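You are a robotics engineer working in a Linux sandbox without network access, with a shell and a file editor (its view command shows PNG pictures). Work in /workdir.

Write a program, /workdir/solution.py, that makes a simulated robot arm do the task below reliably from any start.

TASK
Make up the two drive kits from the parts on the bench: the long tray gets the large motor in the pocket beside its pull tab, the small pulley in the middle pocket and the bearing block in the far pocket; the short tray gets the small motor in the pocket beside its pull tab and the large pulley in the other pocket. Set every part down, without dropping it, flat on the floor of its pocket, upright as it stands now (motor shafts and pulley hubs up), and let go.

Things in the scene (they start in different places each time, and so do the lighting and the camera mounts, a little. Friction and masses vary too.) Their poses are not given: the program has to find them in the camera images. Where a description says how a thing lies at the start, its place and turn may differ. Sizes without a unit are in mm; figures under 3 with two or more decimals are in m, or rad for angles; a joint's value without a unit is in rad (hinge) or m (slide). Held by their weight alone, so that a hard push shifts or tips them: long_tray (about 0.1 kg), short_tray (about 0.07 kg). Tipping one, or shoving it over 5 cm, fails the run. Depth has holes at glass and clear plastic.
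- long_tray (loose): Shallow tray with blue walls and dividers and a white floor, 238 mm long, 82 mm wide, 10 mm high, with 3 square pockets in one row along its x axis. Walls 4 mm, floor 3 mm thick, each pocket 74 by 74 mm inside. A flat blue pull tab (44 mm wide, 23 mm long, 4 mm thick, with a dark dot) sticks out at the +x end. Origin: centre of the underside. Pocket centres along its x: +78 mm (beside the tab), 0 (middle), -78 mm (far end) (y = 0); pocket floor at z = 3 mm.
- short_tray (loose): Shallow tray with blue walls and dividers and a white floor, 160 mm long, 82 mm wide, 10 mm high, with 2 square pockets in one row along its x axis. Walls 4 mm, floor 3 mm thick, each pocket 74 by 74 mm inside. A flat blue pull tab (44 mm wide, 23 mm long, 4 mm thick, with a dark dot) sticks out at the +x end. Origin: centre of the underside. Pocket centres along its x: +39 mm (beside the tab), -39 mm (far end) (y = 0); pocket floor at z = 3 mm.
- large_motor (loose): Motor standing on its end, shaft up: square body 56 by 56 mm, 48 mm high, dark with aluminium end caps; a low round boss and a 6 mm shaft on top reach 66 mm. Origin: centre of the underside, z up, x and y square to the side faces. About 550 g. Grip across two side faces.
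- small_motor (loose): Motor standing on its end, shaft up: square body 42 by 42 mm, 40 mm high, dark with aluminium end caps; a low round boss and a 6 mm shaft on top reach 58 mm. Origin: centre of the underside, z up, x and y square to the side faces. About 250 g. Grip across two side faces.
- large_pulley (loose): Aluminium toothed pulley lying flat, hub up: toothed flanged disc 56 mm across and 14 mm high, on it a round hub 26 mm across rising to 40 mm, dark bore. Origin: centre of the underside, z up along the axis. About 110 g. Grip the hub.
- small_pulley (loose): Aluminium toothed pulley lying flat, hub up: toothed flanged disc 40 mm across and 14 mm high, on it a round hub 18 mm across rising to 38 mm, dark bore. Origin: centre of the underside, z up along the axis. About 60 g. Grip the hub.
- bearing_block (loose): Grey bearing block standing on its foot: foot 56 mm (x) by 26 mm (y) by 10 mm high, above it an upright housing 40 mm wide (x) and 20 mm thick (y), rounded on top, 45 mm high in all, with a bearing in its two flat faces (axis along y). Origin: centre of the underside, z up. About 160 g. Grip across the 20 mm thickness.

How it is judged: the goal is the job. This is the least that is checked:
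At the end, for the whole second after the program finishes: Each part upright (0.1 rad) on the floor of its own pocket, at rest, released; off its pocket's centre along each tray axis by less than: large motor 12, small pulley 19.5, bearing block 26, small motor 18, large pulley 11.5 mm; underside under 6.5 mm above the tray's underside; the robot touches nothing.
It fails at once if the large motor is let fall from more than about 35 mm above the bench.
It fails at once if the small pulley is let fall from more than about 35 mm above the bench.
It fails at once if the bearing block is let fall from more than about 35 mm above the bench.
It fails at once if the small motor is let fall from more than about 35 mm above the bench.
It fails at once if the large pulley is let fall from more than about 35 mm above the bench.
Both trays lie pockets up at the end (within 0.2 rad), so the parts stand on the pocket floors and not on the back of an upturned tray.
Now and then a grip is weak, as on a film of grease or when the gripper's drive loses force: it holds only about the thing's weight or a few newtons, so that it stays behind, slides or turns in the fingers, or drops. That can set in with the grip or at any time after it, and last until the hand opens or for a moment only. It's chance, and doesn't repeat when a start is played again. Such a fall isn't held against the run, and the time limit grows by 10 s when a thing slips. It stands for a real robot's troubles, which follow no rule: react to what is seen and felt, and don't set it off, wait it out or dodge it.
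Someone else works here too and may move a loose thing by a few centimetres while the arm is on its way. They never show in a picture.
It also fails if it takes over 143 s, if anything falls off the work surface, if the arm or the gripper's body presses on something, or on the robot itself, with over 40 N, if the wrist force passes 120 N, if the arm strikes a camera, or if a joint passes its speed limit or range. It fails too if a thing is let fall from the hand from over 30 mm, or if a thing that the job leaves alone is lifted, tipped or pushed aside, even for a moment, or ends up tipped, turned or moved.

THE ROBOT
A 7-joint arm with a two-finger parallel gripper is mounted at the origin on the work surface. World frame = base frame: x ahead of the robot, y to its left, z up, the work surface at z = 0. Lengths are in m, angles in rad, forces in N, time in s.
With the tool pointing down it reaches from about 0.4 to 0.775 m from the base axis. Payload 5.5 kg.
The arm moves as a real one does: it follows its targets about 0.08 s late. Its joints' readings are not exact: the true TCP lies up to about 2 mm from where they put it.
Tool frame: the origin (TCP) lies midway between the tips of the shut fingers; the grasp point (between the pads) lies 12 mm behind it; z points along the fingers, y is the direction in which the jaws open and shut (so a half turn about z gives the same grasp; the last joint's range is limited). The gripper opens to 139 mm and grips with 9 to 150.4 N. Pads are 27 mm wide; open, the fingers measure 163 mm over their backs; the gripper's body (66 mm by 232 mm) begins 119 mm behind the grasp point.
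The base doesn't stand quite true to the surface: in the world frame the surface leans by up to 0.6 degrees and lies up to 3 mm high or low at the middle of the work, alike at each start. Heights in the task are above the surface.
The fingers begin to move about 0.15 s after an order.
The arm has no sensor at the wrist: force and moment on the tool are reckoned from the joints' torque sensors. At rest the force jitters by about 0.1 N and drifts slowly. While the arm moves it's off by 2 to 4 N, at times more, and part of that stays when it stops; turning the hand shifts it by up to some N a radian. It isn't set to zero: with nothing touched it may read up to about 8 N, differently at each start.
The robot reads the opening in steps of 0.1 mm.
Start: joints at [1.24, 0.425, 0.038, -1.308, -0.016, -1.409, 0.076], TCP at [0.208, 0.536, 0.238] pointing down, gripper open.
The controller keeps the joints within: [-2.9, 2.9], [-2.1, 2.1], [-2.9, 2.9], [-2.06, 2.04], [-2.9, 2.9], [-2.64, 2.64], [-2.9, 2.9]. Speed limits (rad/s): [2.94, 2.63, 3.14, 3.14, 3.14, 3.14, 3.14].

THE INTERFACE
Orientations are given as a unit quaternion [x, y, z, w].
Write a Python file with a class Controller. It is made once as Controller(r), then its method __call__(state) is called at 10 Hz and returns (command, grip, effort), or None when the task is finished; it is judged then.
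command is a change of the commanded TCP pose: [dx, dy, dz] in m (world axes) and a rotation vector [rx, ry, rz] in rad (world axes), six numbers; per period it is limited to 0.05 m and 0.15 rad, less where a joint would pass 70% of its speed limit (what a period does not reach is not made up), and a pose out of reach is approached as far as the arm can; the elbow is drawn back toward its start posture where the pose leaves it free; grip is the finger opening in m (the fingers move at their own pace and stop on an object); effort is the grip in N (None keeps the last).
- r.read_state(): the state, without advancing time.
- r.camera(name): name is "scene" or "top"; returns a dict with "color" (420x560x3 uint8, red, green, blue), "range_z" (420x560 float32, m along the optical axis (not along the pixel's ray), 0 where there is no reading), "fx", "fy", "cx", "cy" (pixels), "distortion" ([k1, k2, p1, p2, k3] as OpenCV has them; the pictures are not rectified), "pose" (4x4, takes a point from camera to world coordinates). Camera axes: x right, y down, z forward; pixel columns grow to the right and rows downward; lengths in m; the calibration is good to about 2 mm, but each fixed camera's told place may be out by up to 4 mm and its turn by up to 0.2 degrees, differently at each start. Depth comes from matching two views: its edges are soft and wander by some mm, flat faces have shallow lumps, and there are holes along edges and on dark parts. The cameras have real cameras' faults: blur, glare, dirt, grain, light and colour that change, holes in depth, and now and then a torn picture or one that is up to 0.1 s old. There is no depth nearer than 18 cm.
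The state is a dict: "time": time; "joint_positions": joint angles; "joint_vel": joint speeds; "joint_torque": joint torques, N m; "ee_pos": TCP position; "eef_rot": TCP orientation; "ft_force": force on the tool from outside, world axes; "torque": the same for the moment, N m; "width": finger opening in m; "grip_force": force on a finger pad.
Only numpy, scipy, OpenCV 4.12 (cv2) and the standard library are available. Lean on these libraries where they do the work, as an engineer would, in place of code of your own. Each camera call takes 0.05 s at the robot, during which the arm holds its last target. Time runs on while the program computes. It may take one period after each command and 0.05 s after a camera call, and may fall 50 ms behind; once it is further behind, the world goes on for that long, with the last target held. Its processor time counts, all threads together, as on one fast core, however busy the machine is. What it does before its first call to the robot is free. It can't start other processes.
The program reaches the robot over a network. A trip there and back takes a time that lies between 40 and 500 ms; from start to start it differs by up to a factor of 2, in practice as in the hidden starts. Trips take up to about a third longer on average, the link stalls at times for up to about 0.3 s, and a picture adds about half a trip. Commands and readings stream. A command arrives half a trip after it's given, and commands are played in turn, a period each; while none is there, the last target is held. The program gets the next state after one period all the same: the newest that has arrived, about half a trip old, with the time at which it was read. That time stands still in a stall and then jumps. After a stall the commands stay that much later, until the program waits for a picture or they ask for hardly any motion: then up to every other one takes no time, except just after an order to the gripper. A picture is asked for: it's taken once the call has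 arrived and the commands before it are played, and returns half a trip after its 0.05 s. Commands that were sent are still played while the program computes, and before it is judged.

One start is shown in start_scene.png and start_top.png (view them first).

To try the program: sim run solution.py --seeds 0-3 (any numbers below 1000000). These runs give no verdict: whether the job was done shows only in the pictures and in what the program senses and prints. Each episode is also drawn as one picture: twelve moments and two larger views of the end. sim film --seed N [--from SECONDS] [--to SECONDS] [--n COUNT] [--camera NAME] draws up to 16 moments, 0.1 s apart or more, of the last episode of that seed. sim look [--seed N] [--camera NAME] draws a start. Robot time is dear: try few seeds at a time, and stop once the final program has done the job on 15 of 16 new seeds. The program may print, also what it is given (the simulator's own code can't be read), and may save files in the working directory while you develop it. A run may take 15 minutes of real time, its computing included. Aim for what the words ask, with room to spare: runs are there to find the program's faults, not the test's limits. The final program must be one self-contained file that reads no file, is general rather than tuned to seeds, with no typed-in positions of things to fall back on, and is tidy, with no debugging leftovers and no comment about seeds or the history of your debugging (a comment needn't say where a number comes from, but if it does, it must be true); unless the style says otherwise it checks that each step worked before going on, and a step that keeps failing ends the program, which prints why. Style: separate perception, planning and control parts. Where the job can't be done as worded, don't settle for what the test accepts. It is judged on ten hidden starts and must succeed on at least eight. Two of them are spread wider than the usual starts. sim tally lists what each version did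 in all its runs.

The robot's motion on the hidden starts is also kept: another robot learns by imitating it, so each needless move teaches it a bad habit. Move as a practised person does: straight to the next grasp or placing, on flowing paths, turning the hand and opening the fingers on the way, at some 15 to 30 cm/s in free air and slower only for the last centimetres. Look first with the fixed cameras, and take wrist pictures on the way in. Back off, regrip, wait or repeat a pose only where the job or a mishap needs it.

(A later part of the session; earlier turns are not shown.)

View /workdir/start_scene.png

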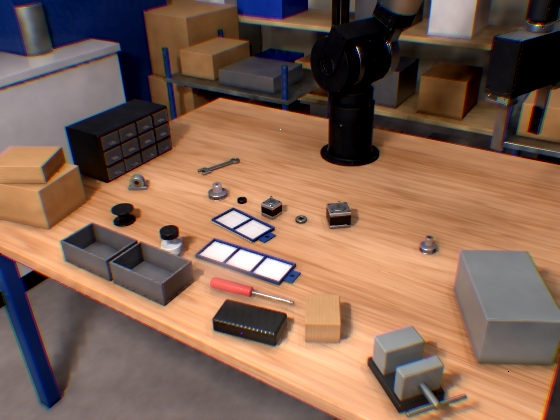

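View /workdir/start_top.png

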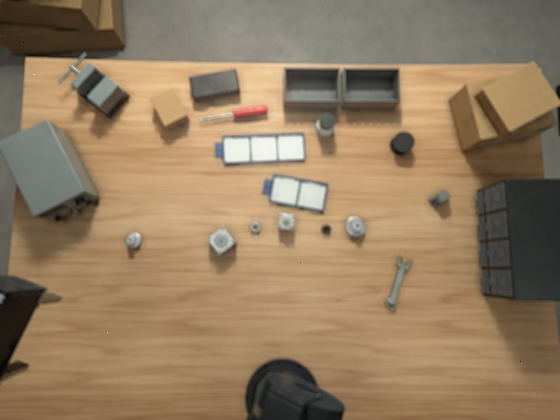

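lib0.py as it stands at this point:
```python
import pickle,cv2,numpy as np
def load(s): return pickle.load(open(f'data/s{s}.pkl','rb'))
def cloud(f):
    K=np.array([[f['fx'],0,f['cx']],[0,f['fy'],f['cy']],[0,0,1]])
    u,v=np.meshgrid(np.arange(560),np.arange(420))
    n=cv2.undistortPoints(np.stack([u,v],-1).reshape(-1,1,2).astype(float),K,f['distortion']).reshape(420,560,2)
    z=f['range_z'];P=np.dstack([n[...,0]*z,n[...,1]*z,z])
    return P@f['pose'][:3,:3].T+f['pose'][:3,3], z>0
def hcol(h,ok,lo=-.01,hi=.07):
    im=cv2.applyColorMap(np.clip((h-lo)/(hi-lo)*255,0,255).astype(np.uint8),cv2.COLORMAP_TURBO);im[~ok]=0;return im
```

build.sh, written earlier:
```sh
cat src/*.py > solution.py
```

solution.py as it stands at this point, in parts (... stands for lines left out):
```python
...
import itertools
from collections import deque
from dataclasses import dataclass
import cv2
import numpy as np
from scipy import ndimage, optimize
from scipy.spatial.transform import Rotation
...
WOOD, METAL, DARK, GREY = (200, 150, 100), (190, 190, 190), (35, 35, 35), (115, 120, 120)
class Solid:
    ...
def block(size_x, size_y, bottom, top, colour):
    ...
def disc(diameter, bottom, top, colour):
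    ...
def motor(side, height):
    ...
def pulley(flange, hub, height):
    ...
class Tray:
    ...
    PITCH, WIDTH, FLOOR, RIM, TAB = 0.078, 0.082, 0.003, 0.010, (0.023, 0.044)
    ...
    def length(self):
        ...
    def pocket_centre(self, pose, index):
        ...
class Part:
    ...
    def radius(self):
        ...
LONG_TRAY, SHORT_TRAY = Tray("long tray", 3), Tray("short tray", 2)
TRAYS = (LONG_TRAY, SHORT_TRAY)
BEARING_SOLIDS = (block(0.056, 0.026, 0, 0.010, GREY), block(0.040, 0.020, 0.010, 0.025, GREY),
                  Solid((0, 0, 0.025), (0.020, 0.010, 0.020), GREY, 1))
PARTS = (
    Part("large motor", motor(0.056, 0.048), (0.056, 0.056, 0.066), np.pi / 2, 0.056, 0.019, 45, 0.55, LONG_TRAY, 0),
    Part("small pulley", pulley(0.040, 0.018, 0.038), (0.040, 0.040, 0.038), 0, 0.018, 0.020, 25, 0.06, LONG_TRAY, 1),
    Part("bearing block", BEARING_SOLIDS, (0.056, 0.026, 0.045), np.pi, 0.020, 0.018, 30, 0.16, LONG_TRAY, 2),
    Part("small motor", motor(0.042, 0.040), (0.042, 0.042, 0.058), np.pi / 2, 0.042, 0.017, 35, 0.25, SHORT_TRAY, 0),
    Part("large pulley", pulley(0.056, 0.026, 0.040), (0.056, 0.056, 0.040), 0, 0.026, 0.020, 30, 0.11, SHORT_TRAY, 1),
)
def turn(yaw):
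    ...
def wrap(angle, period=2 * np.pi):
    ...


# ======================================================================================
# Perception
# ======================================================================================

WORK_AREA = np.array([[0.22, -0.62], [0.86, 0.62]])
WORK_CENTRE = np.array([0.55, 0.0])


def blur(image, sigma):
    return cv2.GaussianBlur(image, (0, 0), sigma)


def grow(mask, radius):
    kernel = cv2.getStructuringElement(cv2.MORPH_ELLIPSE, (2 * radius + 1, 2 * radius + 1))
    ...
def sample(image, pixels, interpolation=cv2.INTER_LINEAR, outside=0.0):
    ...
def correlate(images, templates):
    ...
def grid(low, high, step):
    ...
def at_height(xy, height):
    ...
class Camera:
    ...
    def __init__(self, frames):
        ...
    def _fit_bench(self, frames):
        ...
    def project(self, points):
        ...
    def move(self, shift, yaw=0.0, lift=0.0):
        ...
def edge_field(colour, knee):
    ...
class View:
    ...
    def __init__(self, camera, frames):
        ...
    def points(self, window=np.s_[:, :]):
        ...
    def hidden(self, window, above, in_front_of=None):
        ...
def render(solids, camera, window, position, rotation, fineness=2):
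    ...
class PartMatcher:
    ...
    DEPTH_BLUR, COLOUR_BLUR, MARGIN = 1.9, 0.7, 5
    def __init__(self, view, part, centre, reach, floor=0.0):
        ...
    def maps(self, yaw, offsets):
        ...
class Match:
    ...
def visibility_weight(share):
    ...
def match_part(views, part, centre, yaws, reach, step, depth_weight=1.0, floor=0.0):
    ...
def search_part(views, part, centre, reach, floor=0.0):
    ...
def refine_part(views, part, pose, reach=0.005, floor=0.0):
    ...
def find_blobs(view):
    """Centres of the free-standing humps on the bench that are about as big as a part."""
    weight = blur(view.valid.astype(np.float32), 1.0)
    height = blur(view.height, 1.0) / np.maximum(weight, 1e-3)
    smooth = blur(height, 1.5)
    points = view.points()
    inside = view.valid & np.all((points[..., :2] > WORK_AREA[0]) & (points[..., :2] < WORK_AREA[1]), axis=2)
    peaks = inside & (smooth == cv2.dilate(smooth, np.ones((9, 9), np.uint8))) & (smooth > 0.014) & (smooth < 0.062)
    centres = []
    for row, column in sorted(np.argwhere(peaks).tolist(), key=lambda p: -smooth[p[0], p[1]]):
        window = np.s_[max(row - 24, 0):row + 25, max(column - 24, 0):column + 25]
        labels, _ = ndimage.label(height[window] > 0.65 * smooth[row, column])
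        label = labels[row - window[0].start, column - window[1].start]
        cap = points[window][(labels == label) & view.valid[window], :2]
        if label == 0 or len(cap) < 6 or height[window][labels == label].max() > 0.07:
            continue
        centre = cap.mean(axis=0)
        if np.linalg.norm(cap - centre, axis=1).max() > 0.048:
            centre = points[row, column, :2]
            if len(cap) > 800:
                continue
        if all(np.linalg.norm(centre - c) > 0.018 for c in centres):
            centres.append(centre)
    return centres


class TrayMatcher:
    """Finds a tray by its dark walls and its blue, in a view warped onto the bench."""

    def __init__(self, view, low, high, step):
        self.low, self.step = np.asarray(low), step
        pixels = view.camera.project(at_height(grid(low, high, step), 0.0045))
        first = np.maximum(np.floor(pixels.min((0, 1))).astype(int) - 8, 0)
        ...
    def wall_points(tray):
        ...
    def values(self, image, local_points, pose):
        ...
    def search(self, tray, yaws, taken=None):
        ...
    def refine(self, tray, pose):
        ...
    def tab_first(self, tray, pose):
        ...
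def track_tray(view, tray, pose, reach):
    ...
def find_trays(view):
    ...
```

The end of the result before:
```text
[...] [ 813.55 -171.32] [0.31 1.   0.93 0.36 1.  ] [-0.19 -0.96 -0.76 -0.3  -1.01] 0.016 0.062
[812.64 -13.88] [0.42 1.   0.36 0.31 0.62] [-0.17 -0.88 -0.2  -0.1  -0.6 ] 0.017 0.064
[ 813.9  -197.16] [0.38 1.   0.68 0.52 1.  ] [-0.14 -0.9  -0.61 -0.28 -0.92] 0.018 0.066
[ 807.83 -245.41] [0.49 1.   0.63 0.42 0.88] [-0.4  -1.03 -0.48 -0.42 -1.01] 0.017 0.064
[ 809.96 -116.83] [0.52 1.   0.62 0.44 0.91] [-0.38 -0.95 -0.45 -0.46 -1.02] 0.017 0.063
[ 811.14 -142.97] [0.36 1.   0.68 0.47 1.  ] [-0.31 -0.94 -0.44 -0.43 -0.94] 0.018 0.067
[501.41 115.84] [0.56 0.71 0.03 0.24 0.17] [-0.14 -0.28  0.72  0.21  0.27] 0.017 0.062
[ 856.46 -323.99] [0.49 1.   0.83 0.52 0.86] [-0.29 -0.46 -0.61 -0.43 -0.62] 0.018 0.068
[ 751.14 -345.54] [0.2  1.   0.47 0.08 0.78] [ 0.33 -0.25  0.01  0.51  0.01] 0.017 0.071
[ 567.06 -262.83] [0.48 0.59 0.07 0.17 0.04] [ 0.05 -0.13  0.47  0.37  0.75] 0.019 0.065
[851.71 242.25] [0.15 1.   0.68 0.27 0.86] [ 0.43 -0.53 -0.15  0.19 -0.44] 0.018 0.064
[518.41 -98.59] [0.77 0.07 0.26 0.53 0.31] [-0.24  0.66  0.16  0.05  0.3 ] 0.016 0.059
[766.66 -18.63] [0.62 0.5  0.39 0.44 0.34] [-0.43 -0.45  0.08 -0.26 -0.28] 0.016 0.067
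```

```bash
cd /workdir; python3 - <<'E'
p='src/b_perc.py';s=open(p).read()
s=s.replace('''        if all(np.linalg.norm(centre - c) > 0.018 for c in centres):''','''        if np.linalg.norm(centre) < REACH[1] + 0.015 and all(np.linalg.norm(centre - c) > 0.018 for c in centres):''')
s=s.replace('''WORK_CENTRE = np.array([0.55, 0.0])
''','''WORK_CENTRE = np.array([0.55, 0.0])
REACH = (0.40, 0.775)
''')
s=s.replace('''class TrayMatcher:''','''def identify(top, scene, part, centre, floor=0.0):
    """How well a hump passes for a part standing upright.  Poor fits are given up early."""
    centre = np.asarray(centre)
    matcher = PartMatcher(top, part, centre, 0.012, floor)
    if not matcher.usable or matcher.maps(0.0, grid((-0.012, -0.012), (0.012, 0.012), 0.003))[1].min() > 0.4:
        return Match(np.append(centre, 0.0), -1.0, 0.0)
    match = search_part([top], part, centre, 0.012, floor)
    if match.score > 0.25:
        side = match_part([scene], part, match.pose, [match.pose[2]], 0.010, 0.001, floor=floor)
        weight = visibility_weight(side.seen) * (side.seen > 0.6)
        match.score = (match.score + weight * side.score) / (1 + weight)
    if part.solids[0].colour == METAL:
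        match.score -= np.clip(0.7 - relative_brightness(top, match.pose[:2], part.size[2] - 0.015), 0, 0.3)
    return match


def relative_brightness(view, centre, height):
    """Brightness of a thing's top over that of the bench around it."""
    grey = view.colour[..., 1]
    inner, outer = (sample(grey, view.camera.project(at_height(grid(centre - r, centre + r, r / 6), height))) for r in (0.014, 0.07))
    return np.percentile(inner, 70) / (np.median(outer) + 1)


class TrayMatcher:''')
open(p,'w').write(s)
E
cat > src/c_world.py <<'E'
class Failure(Exception):
    """A step cannot be done; the text says why."""


def part_points(part, pose, floor):
    """Points (x, y, height) that cover a standing part, seen from above."""
    covers = []
    for solid in part.solids:
        half = np.array(solid.half[:2])
        local = grid(-half, half, half.min() / 4).reshape(-1, 2)
        if solid.axis == 2:
            local = local[np.linalg.norm(local, axis=1) <= half[0] * 1.05]
        covers.append(at_height(local @ turn(pose[2]).T + pose[:2], floor + solid.centre[2] + solid.half[2]))
    return np.vstack(covers + [[*pose[:2], floor + part.size[2]]])


class World:
    """What is known about the bench.  Poses are in the cameras' frame; `to_robot` converts them."""

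    GOOD_PART, GOOD_TRAY = 0.33, 0.62

    def __init__(self, frames):
        self.cameras = {name: Camera(shots) for name, shots in frames.items()}
        # The base is known to stand within 3 mm of the bench, which is less than a camera's own error.
        self.plane = np.mean([c.plane for c in self.cameras.values()], axis=0) * [1, 1, 0.5]
        self.poses = {}
        self.floors = {part: 0.0 for part in PARTS}
        self.scene_bias = {}
        self.offset = np.zeros(2)
        self._offset_rows = [np.column_stack([np.eye(2), np.zeros(2)]) / 0.0025]
        top, scene = self.view("top", frames["top"]), self.view("scene", frames["scene"])
        first_origin = self.cameras["scene"].origin.copy()
        self._find_trays(top, scene)
        self._find_parts(top, scene)
        self._align_cameras(top, scene, first_origin)
        self.clutter = self._map_clutter(self.view("top", frames["top"]))

    def view(self, name, frames):
        return View(self.cameras[name], frames)

    def _find_trays(self, top, scene):
        shifts = []
        for tray, match in find_trays(top).items():
            match = track_tray(top, tray, match.pose, 0)
            if match.score < 0.5:
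                raise Failure(f"the {tray.name} is not to be seen")
            self.poses[tray] = match.pose
            side = track_tray(scene, tray, match.pose, 0.02)
            if side.score > self.GOOD_TRAY:
                shifts.append(match.pose[:2] - side.pose[:2])
        if shifts:
            scene.camera.move(np.mean(shifts, axis=0))

    def _find_parts(self, top, scene):
        matches = [[identify(top, scene, part, centre) for centre in centres] for centres in [find_blobs(top)] for part in PARTS]
        if len(matches[0]) < len(PARTS):
            raise Failure("fewer than five parts are to be seen")
        scores = np.array([[m.score for m in row] for row in matches])
        for i, j in zip(*optimize.linear_sum_assignment(-scores)):
            if scores[i, j] < 0.2:
                raise Failure(f"the {PARTS[i].name} is not to be seen")
            self.poses[PARTS[i]] = matches[i][j].pose

    def _align_cameras(self, top, scene, first_origin):
        """Bring both cameras to agree on the parts, each giving way by its share of the doubt."""
        above = {p: refine_part([top], p, self.poses[p]) for p in PARTS}
        aside = {p: refine_part([scene], p, above[p].pose, 0.007) for p in PARTS}
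        rows = [np.column_stack([np.eye(4), np.zeros(4)]) / np.array([0.003, 0.003, 0.003, 0.004])[:, None]]
        eye = scene.camera.origin
        for part in PARTS:
            if aside[part].seen > 0.7 and aside[part].score > 0.4:
                x, y = aside[part].pose[:2] - WORK_CENTRE
                spread = (aside[part].pose[:2] - eye[:2]) / eye[2]
                lever = spread - (WORK_CENTRE - eye[:2]) / eye[2]
                rows.append(np.column_stack([np.eye(2), [-y, x], lever, (above[part].pose - aside[part].pose)[:2]]) / 0.0015)
        rows = np.vstack(rows)
        *shift, yaw, lift = optimize.least_squares(lambda v: rows[:, :4] @ v - rows[:, 4], np.zeros(4), loss="soft_l1").x
        shift = shift - lift * (WORK_CENTRE - eye[:2]) / eye[2]
        before = eye.copy()
        scene.camera.move(shift, yaw, lift)
        # The scene camera is worse along its slanting line of sight than across it.
        disagreement = (before - first_origin)[:2] + shift + lift * (WORK_CENTRE - eye[:2]) / eye[2]
        along = (WORK_CENTRE - eye[:2]) / np.linalg.norm(WORK_CENTRE - eye[:2])
        common = -0.5 * disagreement + 0.2 * (disagreement @ along) * along
        for camera in self.cameras.values():
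            camera.move(common)
        for thing in self.poses:
            self.poses[thing] = self.poses[thing] + [*common, 0]
        for part in PARTS:
            self.poses[part] = refine_part([top, scene], part, above[part].pose + [*common, 0], 0.003).pose
        for tray in TRAYS:
            side = track_tray(scene, tray, self.poses[tray], 0)
            self.scene_bias[tray] = np.clip(side.pose[:2] - self.poses[tray][:2], -0.003, 0.003)

    def _map_clutter(self, top):
        """Points (x, y, height) on everything that stands on the bench and is neither part nor tray."""
        points = top.points()
        smooth = cv2.medianBlur(top.height, 3)
        keep = top.valid & (smooth > 0.008) & (blur(smooth, 1.5) > 0.006) & (top.height < 0.2) & (np.abs(top.height - smooth) < 0.01)
        keep &= (np.linalg.norm(points[..., :2], axis=2) > 0.25) & np.all(np.abs(points[..., :2] - WORK_CENTRE) < [0.45, 0.8], axis=2)
        points = points[keep]
        for part in PARTS:
            points = points[np.linalg.norm(points[:, :2] - self.poses[part][:2], axis=1) > part.radius + 0.012]
        for tray in TRAYS:
            local = (points[:, :2] - self.poses[tray][:2]) @ turn(self.poses[tray][2])
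            points = points[np.any(np.abs(local) > [tray.length / 2 + 0.004, tray.WIDTH / 2 + 0.004], axis=1)]
        points = points[np.argsort(-points[:, 2])]
        cells = np.round(points[:, :2] / 0.005).astype(int) @ [1000, 1]
        return points[np.unique(cells, return_index=True)[1]].astype(float)

    def obstacles(self, without=None):
        return np.vstack([self.clutter] + [part_points(p, self.poses[p], self.floors[p]) for p in PARTS if p is not without])

    def pocket(self, part):
        """Pose of the part's pocket."""
        pose = self.poses[part.tray]
        return np.append(part.tray.pocket_centre(pose, part.pocket), pose[2])

    def off_pocket(self, part):
        """Offset of a part from the centre of its pocket, along the tray's axes."""
        pocket = self.pocket(part)
        return (self.poses[part][:2] - pocket[:2]) @ turn(pocket[2])

    def to_robot(self, poses):
        """Tool poses (x, y, height, yaw) in the robot's frame."""
        poses = np.array(poses, float)
        poses[..., 2] += (poses[..., :2] - WORK_CENTRE) @ self.plane[:2] + self.plane[2]
        poses[..., :2] += self.offset
        return poses

    def from_robot(self, pose):
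        pose = np.array(pose, float)
        pose[:2] -= self.offset
        pose[2] -= (pose[:2] - WORK_CENTRE) @ self.plane[:2] + self.plane[2]
        return pose

    def learn_offset(self, seen_before, picked, placed, seen_after, noise):
        """Refine the camera-to-robot offset from where a part was seen before and after a move.

        The jaws centre the part along their own axis, but leave it where it was along the other one.
        """
        along_pick, along_place = turn(picked[3])[:, 0], turn(placed[3])[:, 0]
        residual = seen_after - placed[:2] - along_place * ((seen_before - picked[:2]) @ along_pick)
        terms = np.outer(along_place, along_pick) - np.eye(2)
        if np.linalg.norm(residual - terms @ self.offset) < 0.011:
            self._offset_rows.append(np.column_stack([terms, residual]) / noise)
            rows = np.vstack(self._offset_rows)
            self.offset = np.linalg.lstsq(rows[:, :2], rows[:, 2], rcond=None)[0]

    def check_part(self, views, part):
        """Whether a part is "there" where it is believed to be, "gone", or "hidden"; and the match."""
        match = refine_part(views, part, self.poses[part], 0.008, self.floors[part])
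        if match.seen < 0.55:
            return "hidden", match
        near = np.abs(match.pose[:2] - self.poses[part][:2]).max() < 0.0072
        return "there" if near and match.score > self.GOOD_PART else "gone", match

    def relocate_part(self, views, part, reach=0.07):
        """Search around a part's last place; on success its pose is updated."""
        floor = self.floors[part]
        match = search_part(views, part, self.poses[part][:2], reach, floor)
        match = refine_part(views, part, match.pose, floor=floor)
        apart = all(np.linalg.norm(match.pose[:2] - self.poses[p][:2]) > 0.025 for p in PARTS if p is not part)
        if match.score > self.GOOD_PART + 0.07 and match.seen > 0.55 and apart:
            self.poses[part] = match.pose
            return True
        return False

    def check_tray(self, scene, tray):
        """Whether a tray is "there" where it is believed to be, "gone", or "hidden"."""
        expected = self.poses[tray] + [*self.scene_bias[tray], 0]
        match = track_tray(scene, tray, expected, 0)
        if match.seen < 0.2:
            return "hidden"
        shift = max(np.linalg.norm(tray.pocket_centre(match.pose, k) - tray.pocket_centre(expected, k)) for k in range(tray.pockets))
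        return "there" if shift < 0.003 and match.score > self.GOOD_TRAY else "gone"

    def relocate_tray(self, scene, tray, reach=0.06):
        """Search around a tray's last place; on success it is updated, and the parts in it with it."""
        old = self.poses[tray]
        match = track_tray(scene, tray, track_tray(scene, tray, old, reach).pose, 0)
        if match.score < self.GOOD_TRAY or match.seen < 0.2:
            return False
        new = self.poses[tray] = match.pose - [*self.scene_bias[tray], 0]
        for part in PARTS:
            if part.tray is tray and self.floors[part] > 0:
                pose = self.poses[part]
                self.poses[part] = np.append(new[:2] + turn(new[2] - old[2]) @ (pose[:2] - old[:2]), pose[2] + new[2] - old[2])
        return True


E
cat > src/d_plan.py <<'E'
# ======================================================================================
# Planning
# ======================================================================================

PERIOD = 0.1
FINGER_HALF_WIDTH, FINGER_THICKNESS = 0.0135, 0.014
BODY_HALF, BODY_START = np.array([0.033, 0.116]), 0.131
APPROACH_GAP, RELEASE_GAP = 0.016, 0.008    # room between each pad and the part
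YAW_LIMIT = 2.45                            # of the hand against the direction in which the arm points
CRUISE_SPEED, ACCELERATION, YAW_LEVER = 0.28, 0.7, 0.21
LOOK_SPEED = 0.07


def clearance(obstacles, xy, yaw, tip_height, opening):
    """Sideways room between the obstacles and a hand that comes straight down to a place."""
    near = obstacles[np.abs(obstacles[:, :2] - xy).max(axis=1) < 0.17]
    local = np.abs((near[:, :2] - xy) @ turn(yaw))
    over_tips = near[:, 2] - tip_height
    thickness = FINGER_THICKNESS + 0.2 * np.maximum(over_tips, 0)
    to_finger = np.hypot(np.maximum(local[:, 0] - FINGER_HALF_WIDTH, 0), np.maximum(local[:, 1] - opening / 2 - thickness, 0))
    to_body = np.linalg.norm(np.maximum(local - BODY_HALF, 0), axis=1)
    return min(to_finger[over_tips > -0.005].min(initial=0.05), to_body[over_tips > BODY_START - 0.02].min(initial=0.05))


def crowding(room):
    """Cost of little room, in units of one radian of turning."""
    return 8 * np.clip(1 - room / 0.022, 0, 1) ** 2


def reachable_yaws(xy, base, step):
    heading = np.arctan2(xy[1], xy[0])
    first = heading + wrap(base - heading, step)
    return [yaw for yaw in first + step * np.arange(-20, 21) if abs(yaw - heading) < YAW_LIMIT]


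def place_options(world, part, yaw):
    """Hand yaws at which a held part fits its pocket, each with the cost of the room around it."""
    pocket, obstacles = world.pocket(part), world.obstacles(part)
    yaws = reachable_yaws(pocket, pocket[2], np.pi / 2) if part.period else reachable_yaws(pocket, yaw, np.pi / 12)
    tips = Tray.FLOOR + part.grip_height
    # Jaws across the tray keep the fingers over the walls' outside and away from the next pockets.
    return [(y, crowding(clearance(obstacles, pocket[:2], y, tips, part.grip_width + 2 * RELEASE_GAP))) for y in yaws]


def choose_place_yaw(world, part, yaw):
    return min(place_options(world, part, yaw), key=lambda option: abs(option[0] - yaw) + option[1])[0]


def choose_pick_yaw(world, part, yaw):
    """The grasp with the least turning, on the way to it and on to the pocket, that leaves the fingers room."""
    pose, obstacles = world.poses[part], world.obstacles(part)
    yaws = reachable_yaws(pose, pose[2], part.period) if part.period else reachable_yaws(pose, yaw, np.pi / 12)
    places = place_options(world, part, yaw)

    def cost(pick):
        room = clearance(obstacles, pose[:2], pick, part.grip_height, part.grip_width + 2 * APPROACH_GAP)
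        return 1.1 * abs(pick - yaw) + crowding(room) + min(abs(place - pick) + extra for place, extra in places)

    return min(yaws, key=cost)


def screens(world, front, back):
    """Whether one part stands in the scene camera's line of sight to another."""
    eye = world.cameras["scene"].origin
    toward = eye[:2] - world.poses[back][:2]
    slope = eye[2] / np.linalg.norm(toward)
    ahead, aside = (world.poses[front][:2] - world.poses[back][:2]) @ turn(np.arctan2(toward[1], toward[0]))
    return abs(aside) < 0.8 * (front.radius + back.radius) and 0 < ahead < front.radius + back.radius + 0.045 / slope


def choose_order(world, parts, start):
    """Order of work with short travel.  Parts in front go before those they hide, and the ones that
    fit their pockets tightly go late, when the earlier placings have shown the cameras' error."""
    hides = [(a, b) for a, b in itertools.permutations(parts, 2) if screens(world, a, b)]
    pockets = {part: world.pocket(part)[:2] for part in parts}

    def cost(order):
        ends = [start[:2]] + [pockets[part] for part in order]
        total = sum(np.linalg.norm(world.poses[part][:2] - end) for part, end in zip(order, ends))
        total += sum(0.4 for a, b in hides if order.index(a) > order.index(b))
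        done = len(PARTS) - len(parts)
        return total + sum(0.3 * max(2 - done - k, 0) for k, part in enumerate(order) if min(part.size[:2]) > 0.05)

    return list(min(itertools.permutations(parts), key=cost))


def upper_hull(x, y):
    keep = []
    for i in range(len(x)):
        while len(keep) > 1 and (y[keep[-1]] - y[keep[-2]]) * (x[i] - x[keep[-2]]) <= (y[i] - y[keep[-2]]) * (x[keep[-1]] - x[keep[-2]]):
            keep.pop()
        keep.append(i)
    return np.interp(x, x[keep], y[keep])


def path_lengths(path):
    return np.append(0, np.cumsum(np.linalg.norm(np.diff(path, axis=0) * [1, 1, 1, YAW_LEVER], axis=1)))


def resample(path, lengths, wanted):
    return np.column_stack([np.interp(wanted, lengths, column) for column in path.T])


def plan_path(obstacles, start, goal, leave_at, arrive_at, radius, hang=0.0):
    """Rounded path of tool poses (x, y, height, yaw): up to `leave_at`, over the obstacles, down from `arrive_at`.

    `radius` is the half width of fingers and load, and `hang` is how far the load reaches below the finger tips.
    """
    share = np.linspace(0, 1, 41)
    xy = start[:2] + share[:, None] * (goal[:2] - start[:2])
    distance = np.linalg.norm(xy, axis=1)
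    inner = min(REACH[0] + 0.01, distance[0], distance[-1])
    xy *= np.maximum(inner / distance, 1)[:, None]
    near = obstacles[np.all((obstacles[:, :2] > xy.min(0) - 0.14) & (obstacles[:, :2] < xy.max(0) + 0.14), axis=1)]
    gaps = np.hypot(near[:, 0] - xy[:, :1], near[:, 1] - xy[:, 1:])
    height = np.maximum(np.where(gaps < radius + 0.015, near[:, 2] + hang + 0.025, 0).max(axis=1, initial=0),
                        np.where(gaps < 0.135, near[:, 2] - BODY_START + 0.03, 0).max(axis=1, initial=0))
    height[0], height[-1] = max(height[0], leave_at, start[2]), max(height[-1], arrive_at, goal[2])
    across = np.column_stack([xy, upper_hull(share, height), start[3] + share * (goal[3] - start[3])])
    corners = np.vstack([start, across, goal])
    lengths = path_lengths(corners)
    count = max(int(lengths[-1] / 0.001), 4)
    path = resample(corners, lengths, np.linspace(0, lengths[-1], count))
    sigma = min(16, count / 4)
    path = np.pad(path, ((count - 1, count - 1), (0, 0)), mode="reflect", reflect_type="odd")
    return ndimage.gaussian_filter1d(path, sigma, axis=0)[count - 1:2 * count - 1]


def straight_path(start, goal):
    return np.linspace(start, goal, 60)


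def split_at_height(path, height):
    """The path up to where it last sinks through `height`, and the rest."""
    above = np.flatnonzero(path[:, 2] >= height)
    k = min(above[-1], len(path) - 2) if len(above) else 0
    return path[:k + 1], path[k:]


def time_path(path, first_speed=0.0, last_speed=0.0, top_speed=CRUISE_SPEED):
    """One pose per period along a path, within the limits of speed and acceleration."""
    lengths = path_lengths(path)
    if len(path) < 3 or lengths[-1] < 1e-4:
        return path[-1:]
    steps = np.maximum(np.diff(lengths), 1e-9)
    heading = np.diff(path[:, :3], axis=0) / steps[:, None]
    bend = np.linalg.norm(np.diff(heading, axis=0), axis=1) / steps[1:]
    speed = np.minimum(top_speed, np.sqrt(1.2 / np.maximum(np.pad(bend, 1, mode="edge"), 1e-6)))
    speed[0], speed[-1] = min(first_speed, speed[0]), min(last_speed, speed[-1])
    gain = 2 * ACCELERATION * lengths
    square = np.minimum.accumulate(speed ** 2 - gain) + gain
    square = np.minimum.accumulate((square + gain)[::-1])[::-1] - gain
    speed = np.sqrt(np.maximum(square, 1e-6))
    times = np.append(0, np.cumsum(2 * steps / (speed[1:] + speed[:-1])))
    ticks = int(np.ceil(times[-1] / PERIOD))
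    return resample(path, times, np.linspace(0, times[-1], ticks + 1)[1:])


E
cat > src/e_ctrl.py <<'E'
# ======================================================================================
# Control
# ======================================================================================

class Slipped(Exception):
    """The part is no longer held as it was gripped."""


class Arm:
    """Motions and gripper actions, as generators that yield one command per period.

    Poses are (x, y, z, yaw) in the robot's frame, with the tool pointing down.
    """

    def __init__(self, state):
        self.state = state
        self.rotation = Rotation.from_quat(state["eef_rot"])
        self.target = np.append(state["ee_pos"], self._yaw_of(self.rotation))
        self.opening, self.effort = state["width"], 30.0
        self.held_width = None
        self.forces = deque(maxlen=5)
        self.update(state)

    @staticmethod
    def _yaw_of(rotation):
        x_axis = rotation.apply([1, 0, 0])
        return np.arctan2(x_axis[1], x_axis[0])

    def update(self, state):
        self.state = state
        self.forces.append(state["ft_force"][2])

    @property
    def pose(self):
        yaw = self._yaw_of(Rotation.from_quat(self.state["eef_rot"]))
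        return np.append(self.state["ee_pos"], self.target[3] + wrap(yaw - self.target[3]))

    @property
    def at_rest(self):
        return np.abs(self.state["joint_vel"]).max() < 0.012

    def step(self, target):
        rotation = Rotation.from_euler("xz", [np.pi, target[3]])
        command = np.append(target[:3] - self.target[:3], (rotation * self.rotation.inv()).as_rotvec())
        self.target, self.rotation = np.array(target), rotation
        yield command, self.opening, self.effort
        if self.held_width is not None and abs(self.state["width"] - self.held_width) > 0.004:
            raise Slipped

    def wait(self, periods=1):
        for _ in range(periods):
            yield from self.step(self.target)

    def follow(self, poses, push_limit=None):
        """Go through poses.  With a `push_limit`, stop and return False if something pushes back harder."""
        free = np.median(self.forces)
        for pose in poses:
            yield from self.step(pose)
            if push_limit and self.state["ft_force"][2] - free > push_limit:
                yield from self.give_way()
                return False
        return True

    def give_way(self):
        """Take the target back to the height at which the tool was stopped."""
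        yield from self.step(np.array([*self.target[:2], self.pose[2], self.target[3]]))

    def settle(self):
        """Wait until the arm stands, and make up for any motion that the robot has cut short."""
        for _ in range(15):
            error = self.target - self.pose
            if np.linalg.norm(error[:3]) < 0.002 and abs(error[3]) < 0.02:
                return
            if self.at_rest and self.still_for > 5:
                pass
            yield from self.wait()

    def wait_for_fingers(self, done):
        for _ in range(25):
            before = self.state
            yield from self.wait()
            fresh = self.state["time"] > before["time"]
            if fresh and done(abs(self.state["width"] - before["width"]) < 0.0004):
                return True
        return False


class Controller:
    MAX_TRIES = 5

    def __init__(self, r):
        self.robot = r
        self.arm = self.world = None
        self.unchecked = {}    # placed parts not seen since, with what `World.learn_offset` needs
        self.todo = list(PARTS)
        self.script = self.run()

    def __call__(self, state):
        if self.arm is None:
            self.arm = Arm(state)
        else:
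            self.arm.update(state)
        return next(self.script, None)

    def say(self, text):
        print(f"{self.arm.state['time']:5.1f} s: {text}")

    def run(self):
        try:
            self.survey()
            while self.todo:
                part = choose_order(self.world, self.todo, self.here())[0]
                yield from self.pick(part)
                yield from self.place(part)
                self.todo.remove(part)
            yield from self.withdraw()
            self.inspect(self.look("top", "scene"))
            self.say("done")
        except Failure as failure:
            self.say(f"stopped: {failure}")

    # ---- looking

    def survey(self):
        for attempt in range(3):
            frames = {name: [self.robot.camera(name) for _ in range(count)] for name, count in (("top", 3), ("scene", 2))}
            try:
                self.world = World(frames)
                return
            except Failure:
                if attempt == 2:
                    raise

    def look(self, *names, count=1):
        frames = {name: [self.robot.camera(name) for _ in range(count)] for name in names}
        return [self.world.view(name, shots) for name, shots in frames.items()]

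    def inspect(self, views):
        for part, record in list(self.unchecked.items()):
            verdict, match = self.world.check_part(views, part)
            self.say(f"{part.name} {verdict} {match} {self.world.poses[part]}")
            if verdict == "there":
                self.world.poses[part] = match.pose
                self.world.learn_offset(*record, match.pose[:2], 0.002)
                del self.unchecked[part]
                self.say(f"off {self.world.off_pocket(part)} offset {self.world.offset}")

    # ---- moving

    def here(self):
        return self.world.from_robot(self.arm.target)

    def timed(self, path, *speeds):
        return self.world.to_robot(time_path(path, *speeds))

    def pick(self, part):
        world, arm = self.world, self.arm
        opening = part.grip_width + 2 * APPROACH_GAP
        look_height = world.floors[part] + part.size[2] + 0.012
        speed = 0.0
        for _ in range(self.MAX_TRIES):
            start = self.here()
            goal = np.array([*world.poses[part][:2], world.floors[part] + part.grip_height, choose_pick_yaw(world, part, start[3])])
            path = plan_path(world.obstacles(), start, goal, 0.05, look_height + 0.015, opening / 2 + FINGER_THICKNESS)
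            approach, descent = split_at_height(path, look_height)
            for pose in self.timed(approach, 0.0, LOOK_SPEED):
                if pose[2] > 0.06:
                    arm.opening = opening
                yield from arm.step(pose)
            verdict, match = world.check_part(self.look("scene"), part)
            self.say(f"{part.name} {verdict} {match} {world.poses[part]}")
            if verdict != "gone":
                break
            ok = world.relocate_part(self.look("scene", count=2), part)
            self.say(f"relocated {ok} {world.poses[part]}")
        free = yield from arm.follow(self.timed(descent, LOOK_SPEED, 0.0, 0.12), 12)
        arm.opening, arm.effort = 0.0, part.effort
        yield from arm.wait()
        if self.unchecked:
            views = self.look("top", "scene")
            yield from arm.wait()
            self.inspect(views)
        yield from arm.wait_for_fingers(lambda still: still and arm.state["grip_force"] > 0.5 * part.effort)
        self.say(f"gripped {free} {arm.state['width']} {arm.state['grip_force']} {arm.pose - arm.target}")
        self.grasp = (world.poses[part][:2], arm.pose)
        arm.held_width = arm.state["width"]

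    def place(self, part):
        world, arm = self.world, self.arm
        rest = Tray.FLOOR + part.grip_height
        for _ in range(self.MAX_TRIES):
            start = self.here()
            goal = np.array([*world.pocket(part)[:2], rest + 0.005, choose_place_yaw(world, part, start[3])])
            radius = max(part.radius, part.grip_width / 2 + FINGER_THICKNESS)
            path = plan_path(world.obstacles(part), start, goal, rest + 0.035, rest + 0.045, radius, part.grip_height)
            approach, descent = split_at_height(path, rest + 0.028)
            yield from arm.follow(self.timed(approach, 0.0, LOOK_SPEED))
            verdict = world.check_tray(*self.look("scene"), part.tray)
            self.say(f"{part.tray.name} {verdict}")
            if verdict != "gone":
                break
            ok = world.relocate_tray(*self.look("scene", count=2), part.tray)
            self.say(f"relocated {ok} {world.poses[part.tray]}")
        creep = np.linspace(goal, goal - [0, 0, 0.012, 0], 9)[1:]
        touched = not (yield from arm.follow(np.vstack([self.timed(descent, LOOK_SPEED, 0.015, 0.08), world.to_robot(creep)]), 5))
        self.say(f"touched {touched} {world.from_robot(arm.pose)[2] - rest}")
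        arm.held_width = None
        arm.opening = part.grip_width + 2 * RELEASE_GAP
        placed = arm.pose
        yield from arm.wait_for_fingers(lambda still: arm.state["width"] > part.grip_width + 0.004)
        world.poses[part], world.floors[part] = np.append(goal[:2], goal[3]), Tray.FLOOR
        self.unchecked[part] = (*self.grasp, placed)

    def withdraw(self):
        start = self.here()
        yield from self.arm.follow(self.timed(straight_path(start, start + [0, 0, 0.09, 0])))
        yield from self.arm.wait(2)
E
sh build.sh
cat > dbg_tail.py <<'E'

import pickle as _pk, time as _tm, traceback as _tb
class _R:
    def __init__(s,r,log): s.r=r;s.log=log
    def camera(s,n):
        f=s.r.camera(n);s.log['frames'].append((len(s.log['ticks']),n,f));return f
    def read_state(s): return s.r.read_state()
_C=Controller
class Controller(_C):
    def __init__(s,r):
        np.set_printoptions(precision=4,suppress=True)
        s.log={'frames':[],'ticks':[]};super().__init__(_R(r,s.log))
    def __call__(s,st):
        t0=_tm.process_time()
        try: out=super().__call__(st)
        except Exception: print(_tb.format_exc());out=None
        s.log['ticks'].append((st,out,s.arm.target.copy(),_tm.process_time()-t0))
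        if out is None or st['time']>138:
            for n in('top','scene'): s.robot.camera(n)
            name='data/run_%d.pkl'%int(_tm.time()*1e6);_pk.dump(s.log,open(name,'wb'));print('LOG',name);return None
        return out
E
cat > run.sh <<'E'
#!/bin/bash
sh build.sh; cat solution.py dbg_tail.py > dbg.py
sim run dbg.py --seeds $1 | tee last.txt
awk '/^seed/{s=$2; sub(":","",s)} /LOG data/{print "mv",$2,"data/r" s ".pkl"}' last.txt | bash
E
chmod +x run.sh
cat > t3.py <<'E'
from lib0 import load
from solution import *
import time,sys
np.set_printoptions(precision=1,suppress=True,linewidth=200)
for s in range(16):
    d=load(s);t0=time.process_time()
    w=World({'top':d['top'],'scene':d['scene'][:2]});t1=time.process_time()
    sc=w.view('scene',d['scene'][2:]);t2=time.process_time()
    o=choose_order(w,list(PARTS),np.array([.2,.53]));t3=time.process_time()
    print(s,'%.2f %.3f %.3f'%(t1-t0,t2-t1,t3-t2),len(w.clutter),w.plane*1e3,[b*1e3 for b in w.scene_bias.values()],[w.check_tray(sc,t) for t in TRAYS],[p.name for p in o])
    for p in PARTS:
        t0=time.process_time();v,m=w.check_part([sc],p);t1=time.process_time();y=choose_pick_yaw(w,p,0.)
        print('    %14s'%p.name,w.poses[p]*[1e3,1e3,57.3],v,(m.pose-w.poses[p])*[1e3,1e3,57.3],'%.2f %.2f'%(m.score,m.seen),'yaw %.2f room %.3f'%(y,clearance(w.obstacles(p),w.poses[p][:2],y,p.grip_height,p.grip_width+.032)),'t %.3f %.3f'%(t1-t0,time.process_time()-t1))
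E
OMP_NUM_THREADS=1 python3 t3.py
```

```text
0 0.83 0.003 0.004 7444 [-4.3 -5.5  0.5] [array([0.4, 2.9]), array([-0.3,  1.6])] ['there', 'there'] ['small motor', 'bearing block', 'large pulley', 'small pulley', 'large motor']
       large motor [ 436.7 -117.2   73.3] there [-0.8  1.2  0.9] 0.65 1.00 yaw -0.29 room 0.050 t 0.016 0.004
      small pulley [427.6  84.6   0. ] there [0. 0. 0.] 0.66 1.00 yaw 0.00 room 0.050 t 0.003 0.016
     bearing block [614.8 353.   40.2] there [-1.2  1.6 -5.1] 0.62 1.00 yaw 0.70 room 0.050 t 0.015 0.003
       small motor [364.8 340.1  49.3] there [-0.8 -0.4 -1.8] 0.59 1.00 yaw -0.71 room 0.050 t 0.015 0.004
      large pulley [ 496.6 -336.5    0. ] there [ 1.6 -0.4  0. ] 0.61 1.00 yaw 0.00 room 0.050 t 0.003 0.015
1 0.88 0.003 0.003 7532 [-5.1 -5.4 -1.3] [array([-0. , -0.1]), array([ 0.3, -0.4])] ['there', 'there'] ['small motor', 'small pulley', 'bearing block', 'large pulley', 'large motor']
       large motor [558.  301.   35.3] there [ 0.   0.8 -0.9] 0.77 1.00 yaw 0.62 room 0.050 t 0.020 0.004
      small pulley [ 527.  -100.7    0. ] there [-0.8 -0.4  0. ] 0.62 1.00 yaw -0.00 room 0.050 t 0.003 0.017
     bearing block [ 412.1 -430.5  172.5] there [0.4 0.8 1.8] 0.68 1.00 yaw -0.13 room 0.001 t 0.015 0.005
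       small motor [362.1 266.4  19.8] there [0.  0.  0.7] 0.67 1.00 yaw 0.35 room 0.050 t 0.021 0.005
      large pulley [ 435.9 -183.1    0. ] there [ 0.4 -0.4  0. ] 0.65 1.00 yaw 0.00 room 0.050 t 0.004 0.018
2 0.89 0.002 0.003 7867 [-3.3 -5.7 -0.5] [array([-0.8, -0.1]), array([-1.2,  0.7])] ['there', 'there'] ['large pulley', 'small motor', 'small pulley', 'large motor', 'bearing block']
       large motor [525.4 120.6  37.2] there [-0.4  0.4 -0.9] 0.68 1.00 yaw 0.65 room 0.050 t 0.018 0.004
      small pulley [ 473.7 -219.7    0. ] there [ 0.4 -1.2  0. ] 0.64 1.00 yaw 0.00 room 0.050 t 0.003 0.018
     bearing block [437.8  89.4  22.8] there [-3.2  0.  -0.7] 0.46 0.61 yaw 0.40 room 0.045 t 0.014 0.003
       small motor [ 520.9 -329.6   10.1] there [0.8 1.2 1.8] 0.67 1.00 yaw 0.18 room 0.047 t 0.013 0.005
      large pulley [395.1 357.9   0. ] there [0. 0. 0.] 0.69 1.00 yaw -0.00 room 0.050 t 0.003 0.017
3 0.90 0.003 0.003 7002 [-2.3 -9.8  1.8] [array([0.9, 0.1]), array([0.6, 0.2])] ['there', 'there'] ['small pulley', 'small motor', 'large motor', 'large pulley', 'bearing block']
       large motor [ 537.4 -103.6   73.6] there [ 0.4 -0.4  0.1] 0.77 1.00 yaw -0.29 room 0.050 t 0.017 0.004
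      small pulley [415.6 441.9   0. ] there [-2.4 -0.4  0. ] 0.59 1.00 yaw -0.00 room 0.050 t 0.003 0.016
     bearing block [ 460.8 -461.6   63. ] there [-0.4  0.8 -7.1] 0.50 1.00 yaw 1.10 room 0.008 t 0.013 0.004
       small motor [ 387.6 -196.8   58.7] there [0.  0.4 0.9] 0.67 1.00 yaw -0.55 room 0.050 t 0.013 0.004
      large pulley [491.9 262.6   0. ] there [0.8 0.  0. ] 0.63 1.00 yaw 0.00 room 0.050 t 0.004 0.016
4 0.95 0.003 0.003 7310 [-6.7 -8.  -0.1] [array([1., 1.]), array([ 1., -1.])] ['there', 'there'] ['small motor', 'bearing block', 'large pulley', 'small pulley', 'large motor']
       large motor [538.5 127.5  -7.1] there [ 0.  -0.4  1. ] 0.75 1.00 yaw -0.12 room 0.050 t 0.022 0.006
      small pulley [ 357.2 -234.     0. ] gone [ 0.8 -0.4  0. ] 0.31 1.00 yaw 0.00 room 0.050 t 0.004 0.022
     bearing block [ 522.3 -306.3   66.7] gone [ 2.  -1.6  6. ] 0.24 1.00 yaw 1.16 room 0.050 t 0.018 0.005
       small motor [584.1 397.5  77.1] there [-1.6  0.   0.6] 0.74 1.00 yaw -0.23 room 0.050 t 0.020 0.005
      large pulley [457.8 -27.1   0. ] there [2.8 2.4 0. ] 0.36 1.00 yaw 0.00 room 0.050 t 0.004 0.022
5 1.08 0.003 0.005 7533 [-4.2 -8.1  0.1] [array([-0.3,  1.3]), array([-0.2,  1.3])] ['there', 'there'] ['small pulley', 'small motor', 'large pulley', 'bearing block', 'large motor']
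       large motor [ 540.2 -338.3   37.8] there [1.2 0.  1.6] 0.72 1.00 yaw 0.66 room 0.043 t 0.022 0.006
      small pulley [401.9 222.8   0. ] there [-0.8 -0.4  0. ] 0.46 1.00 yaw 0.00 room 0.050 t 0.005 0.023
     bearing block [583.4 306.3 105.8] there [ 0.8  0.4 -0.6] 0.61 1.00 yaw -1.30 room 0.050 t 0.024 0.007
       small motor [ 534.9 -213.3   14.3] there [ 0.4 -0.4 -0.3] 0.74 1.00 yaw 0.25 room 0.028 t 0.022 0.007
      large pulley [461.5 134.6   0. ] there [-0.4 -0.4  0. ] 0.63 1.00 yaw 0.00 room 0.050 t 0.005 0.025
6 0.83 0.003 0.003 7466 [-3.7 -9.9  0.5] [array([-0.6, -0.5]), array([ 0.4, -0.8])] ['there', 'there'] ['small pulley', 'small motor', 'bearing block', 'large motor', 'large pulley']
       large motor [ 505.7 -451.6   59.8] there [ 0.8 -1.6 -1.1] 0.67 0.99 yaw 1.04 room 0.031 t 0.016 0.005
      small pulley [347.8 258.8   0. ] there [0. 0. 0.] 0.46 1.00 yaw 0.00 room 0.050 t 0.003 0.017
     bearing block [ 439.7 -216.8  130.6] there [0.  0.  1.1] 0.68 1.00 yaw -0.86 room 0.050 t 0.014 0.004
       small motor [427.5 -18.1  -2.1] there [ 0.   0.  -0.2] 0.67 1.00 yaw -0.04 room 0.050 t 0.015 0.004
      large pulley [508.4 449.6   0. ] there [0. 0. 0.] 0.73 1.00 yaw 0.26 room 0.019 t 0.004 0.018
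7 0.84 0.002 0.003 6910 [-3.6 -8.5 -0.8] [array([ 2.9, -1.1]), array([1., 1.])] ['there', 'there'] ['bearing block', 'small pulley', 'large motor', 'large pulley', 'small motor']
       large motor [479.7 289.5  56.5] there [ 0.   0.  -0.8] 0.80 1.00 yaw -0.58 room 0.035 t 0.020 0.004
      small pulley [557.1  11.2   0. ] there [0. 0. 0.] 0.79 1.00 yaw 0.00 room 0.050 t 0.003 0.016
     bearing block [ 439.9 -245.8   67.2] there [0.  0.  0.8] 0.80 1.00 yaw 1.17 room 0.050 t 0.013 0.004
       small motor [ 408.2 -337.9   56.4] there [-0.8  0.   0.3] 0.68 0.95 yaw -0.59 room 0.019 t 0.014 0.004
      large pulley [398.2 201.9   0. ] there [0. 0. 0.] 0.78 0.92 yaw 0.00 room 0.043 t 0.004 0.017
8 0.87 0.003 0.005 7925 [-3.1 -9.5 -2.2] [array([-0.1, -1.1]), array([ 0. , -0.8])] ['there', 'there'] ['small pulley', 'bearing block', 'large motor', 'small motor', 'large pulley']
       large motor [ 386.5 -317.1   39.2] there [ 0.4 -0.4  3.4] 0.54 1.00 yaw -0.89 room 0.050 t 0.022 0.007
      small pulley [479.8 421.5   0. ] there [-0.4  0.4  0. ] 0.54 1.00 yaw -0.00 room 0.050 t 0.005 0.027
     bearing block [ 370.4 -230.8   30.4] there [ 4.   4.4 -0.4] 0.63 1.00 yaw 0.53 room 0.005 t 0.018 0.005
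       small motor [421.6  91.4  79.2] there [-3.6 -2.4 -1.5] 0.63 1.00 yaw -0.19 room 0.049 t 0.019 0.006
      large pulley [488.9 199.1   0. ] there [0.4 0.  0. ] 0.59 1.00 yaw -0.00 room 0.050 t 0.004 0.024
9 0.83 0.003 0.004 7542 [-2.4 -6.5 -1.6] [array([-0.7,  2.8]), array([0.4, 0.7])] ['there', 'there'] ['bearing block', 'small motor', 'large motor', 'large pulley', 'small pulley']
       large motor [568.6 246.1  48.9] there [ 0.4  0.8 -1.5] 0.71 1.00 yaw -0.72 room 0.050 t 0.020 0.005
      small pulley [449.1 240.6   0. ] there [-0.8  0.   0. ] 0.55 0.99 yaw 0.00 room 0.050 t 0.003 0.018
     bearing block [461.4  68.    7.7] there [ 0.   0.  -0.3] 0.63 1.00 yaw 0.13 room 0.050 t 0.015 0.004
       small motor [ 459.2 -179.9   17.4] there [-0.4 -0.8  0.4] 0.73 1.00 yaw 0.30 room 0.050 t 0.014 0.004
      large pulley [ 456.  -319.1    0. ] there [0. 0. 0.] 0.46 1.00 yaw 0.00 room 0.050 t 0.003 0.017
10 1.25 0.003 0.005 7863 [-3.4 -5.6 -1.4] [array([-0.6,  0. ]), array([-1. ,  0.1])] ['there', 'there'] ['bearing block', 'small pulley', 'large pulley', 'small motor', 'large motor']
       large motor [527.   -9.2  72.4] there [ 0.   0.4 -0.3] 0.72 1.00 yaw -0.31 room 0.050 t 0.034 0.009
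      small pulley [ 474.1 -236.8    0. ] there [-1.2 -1.2  0. ] 0.71 1.00 yaw 0.00 room 0.024 t 0.005 0.024
     bearing block [523.9 318.8  42.7] there [ 0.   0.  -0.6] 0.74 1.00 yaw 0.74 room 0.050 t 0.023 0.006
       small motor [ 537.7 -289.7   50.5] there [ 1.2  0.4 -0.9] 0.70 1.00 yaw -0.69 room 0.050 t 0.024 0.007
      large pulley [451.3 106.1   0. ] there [0. 0. 0.] 0.74 1.00 yaw 0.00 room 0.050 t 0.006 0.028
11 1.04 0.004 0.006 7217 [-6.6 -9.3  2.3] [array([-1.6, -2. ]), array([-2.1, -3. ])] ['there', 'there'] ['small motor', 'small pulley', 'large motor', 'large pulley', 'bearing block']
       large motor [459.2 142.2  55.7] there [-1.6 -0.4 -0.5] 0.75 1.00 yaw -0.60 room 0.050 t 0.018 0.005
      small pulley [ 427.1 -101.1    0. ] there [0. 0. 0.] 0.45 1.00 yaw 0.79 room 0.025 t 0.005 0.025
     bearing block [ 484.8 -299.3    6.7] there [1.6 0.8 5.4] 0.61 1.00 yaw 0.12 room 0.050 t 0.021 0.006
       small motor [ 405.5 -176.4   -1.4] there [-0.8 -0.8  1.1] 0.71 1.00 yaw 1.55 room 0.042 t 0.022 0.007
      large pulley [502.8 372.9   0. ] there [0. 0. 0.] 0.63 1.00 yaw 0.00 room 0.050 t 0.006 0.026
12 1.05 0.002 0.003 7684 [-0.1 -7.3 -0.7] [array([ 0. , -0.1]), array([ 1.3, -2.5])] ['there', 'there'] ['bearing block', 'small pulley', 'large motor', 'small motor', 'large pulley']
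       large motor [441.5 488.3  14.7] there [-3.6 -0.8 -2.7] 0.55 0.69 yaw 0.26 room 0.050 t 0.019 0.005
      small pulley [ 516.6 -103.3    0. ] there [-0.4  0.   0. ] 0.54 0.86 yaw 0.00 room 0.050 t 0.003 0.018
     bearing block [504.8 116.   -0.8] there [ 0.  -0.4  2.6] 0.63 1.00 yaw -0.01 room 0.045 t 0.016 0.004
       small motor [528.5 233.   22.6] there [-0.4  0.8  2.3] 0.73 1.00 yaw 0.39 room 0.050 t 0.017 0.005
      large pulley [ 570.1 -265.5    0. ] there [0.8 0.8 0. ] 0.68 1.00 yaw 0.00 room 0.050 t 0.004 0.018
13 0.85 0.003 0.003 7511 [-1.8 -9.6 -0.2] [array([ 0.7, -0.5]), array([-0. , -0.5])] ['there', 'there'] ['small pulley', 'bearing block', 'large motor', 'small motor', 'large pulley']
       large motor [ 395.3 -281.4   44.6] there [ 0.   0.  -2.5] 0.61 1.00 yaw 0.78 room 0.050 t 0.017 0.005
      small pulley [388.8 204.3   0. ] there [-2.  -0.8  0. ] 0.68 1.00 yaw 0.00 room 0.050 t 0.004 0.018
     bearing block [ 499.  -199.7   36. ] there [ 0.   0.  -0.7] 0.71 1.00 yaw 0.63 room 0.050 t 0.013 0.004
       small motor [441.4  21.   12.5] there [ 0.4 -0.8  0.5] 0.76 1.00 yaw 0.22 room 0.050 t 0.014 0.005
      large pulley [615.9 355.7   0. ] there [0.4 0.  0. ] 0.74 1.00 yaw 0.00 room 0.050 t 0.004 0.017
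14 1.11 0.003 0.005 7652 [-5.1 -6.2 -0.1] [array([ 0.7, -1. ]), array([-0.6, -0.3])] ['there', 'there'] ['bearing block', 'small pulley', 'large pulley', 'small motor', 'large motor']
       large motor [486.3 -76.4  30.5] there [0.8 0.4 0.5] 0.70 1.00 yaw 0.53 room 0.050 t 0.026 0.006
      small pulley [ 385.9 -425.6    0. ] there [-3.2 -2.4  0. ] 0.64 1.00 yaw 0.79 room 0.019 t 0.005 0.028
     bearing block [432.  398.3 144.7] there [-0.4 -0.4 -0.3] 0.66 1.00 yaw -0.62 room 0.050 t 0.024 0.006
       small motor [ 544.1 -301.2   46.5] there [1.2 0.8 2.2] 0.62 1.00 yaw -0.76 room 0.050 t 0.020 0.005
      large pulley [440.7 179.9   0. ] there [1.6 0.8 0. ] 0.57 1.00 yaw 0.00 room 0.050 t 0.004 0.019
15 0.91 0.003 0.003 7203 [-4.4 -5.8 -0.4] [array([-0.2, -0.7]), array([ 0.1, -0.9])] ['there', 'there'] ['bearing block', 'small pulley', 'small motor', 'large motor', 'large pulley']
       large motor [478.3 281.4  36. ] there [ 0.4  0.4 -0.1] 0.81 1.00 yaw 0.63 room 0.050 t 0.019 0.004
      small pulley [ 486.6 -350.     0. ] there [-1.6 -0.4  0. ] 0.55 1.00 yaw 0.00 room 0.050 t 0.003 0.017
     bearing block [422.  -37.8 166.2] there [ 0.  -0.4  3.6] 0.73 1.00 yaw -0.24 room 0.036 t 0.014 0.003
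       small motor [ 382.2 -241.4   14.5] there [ 0.4 -0.8  4.1] 0.52 1.00 yaw 0.25 room 0.050 t 0.014 0.006
      large pulley [477.6 109.8   0. ] there [0. 0. 0.] 0.73 1.00 yaw 0.00 room 0.050 t 0.005 0.024
```

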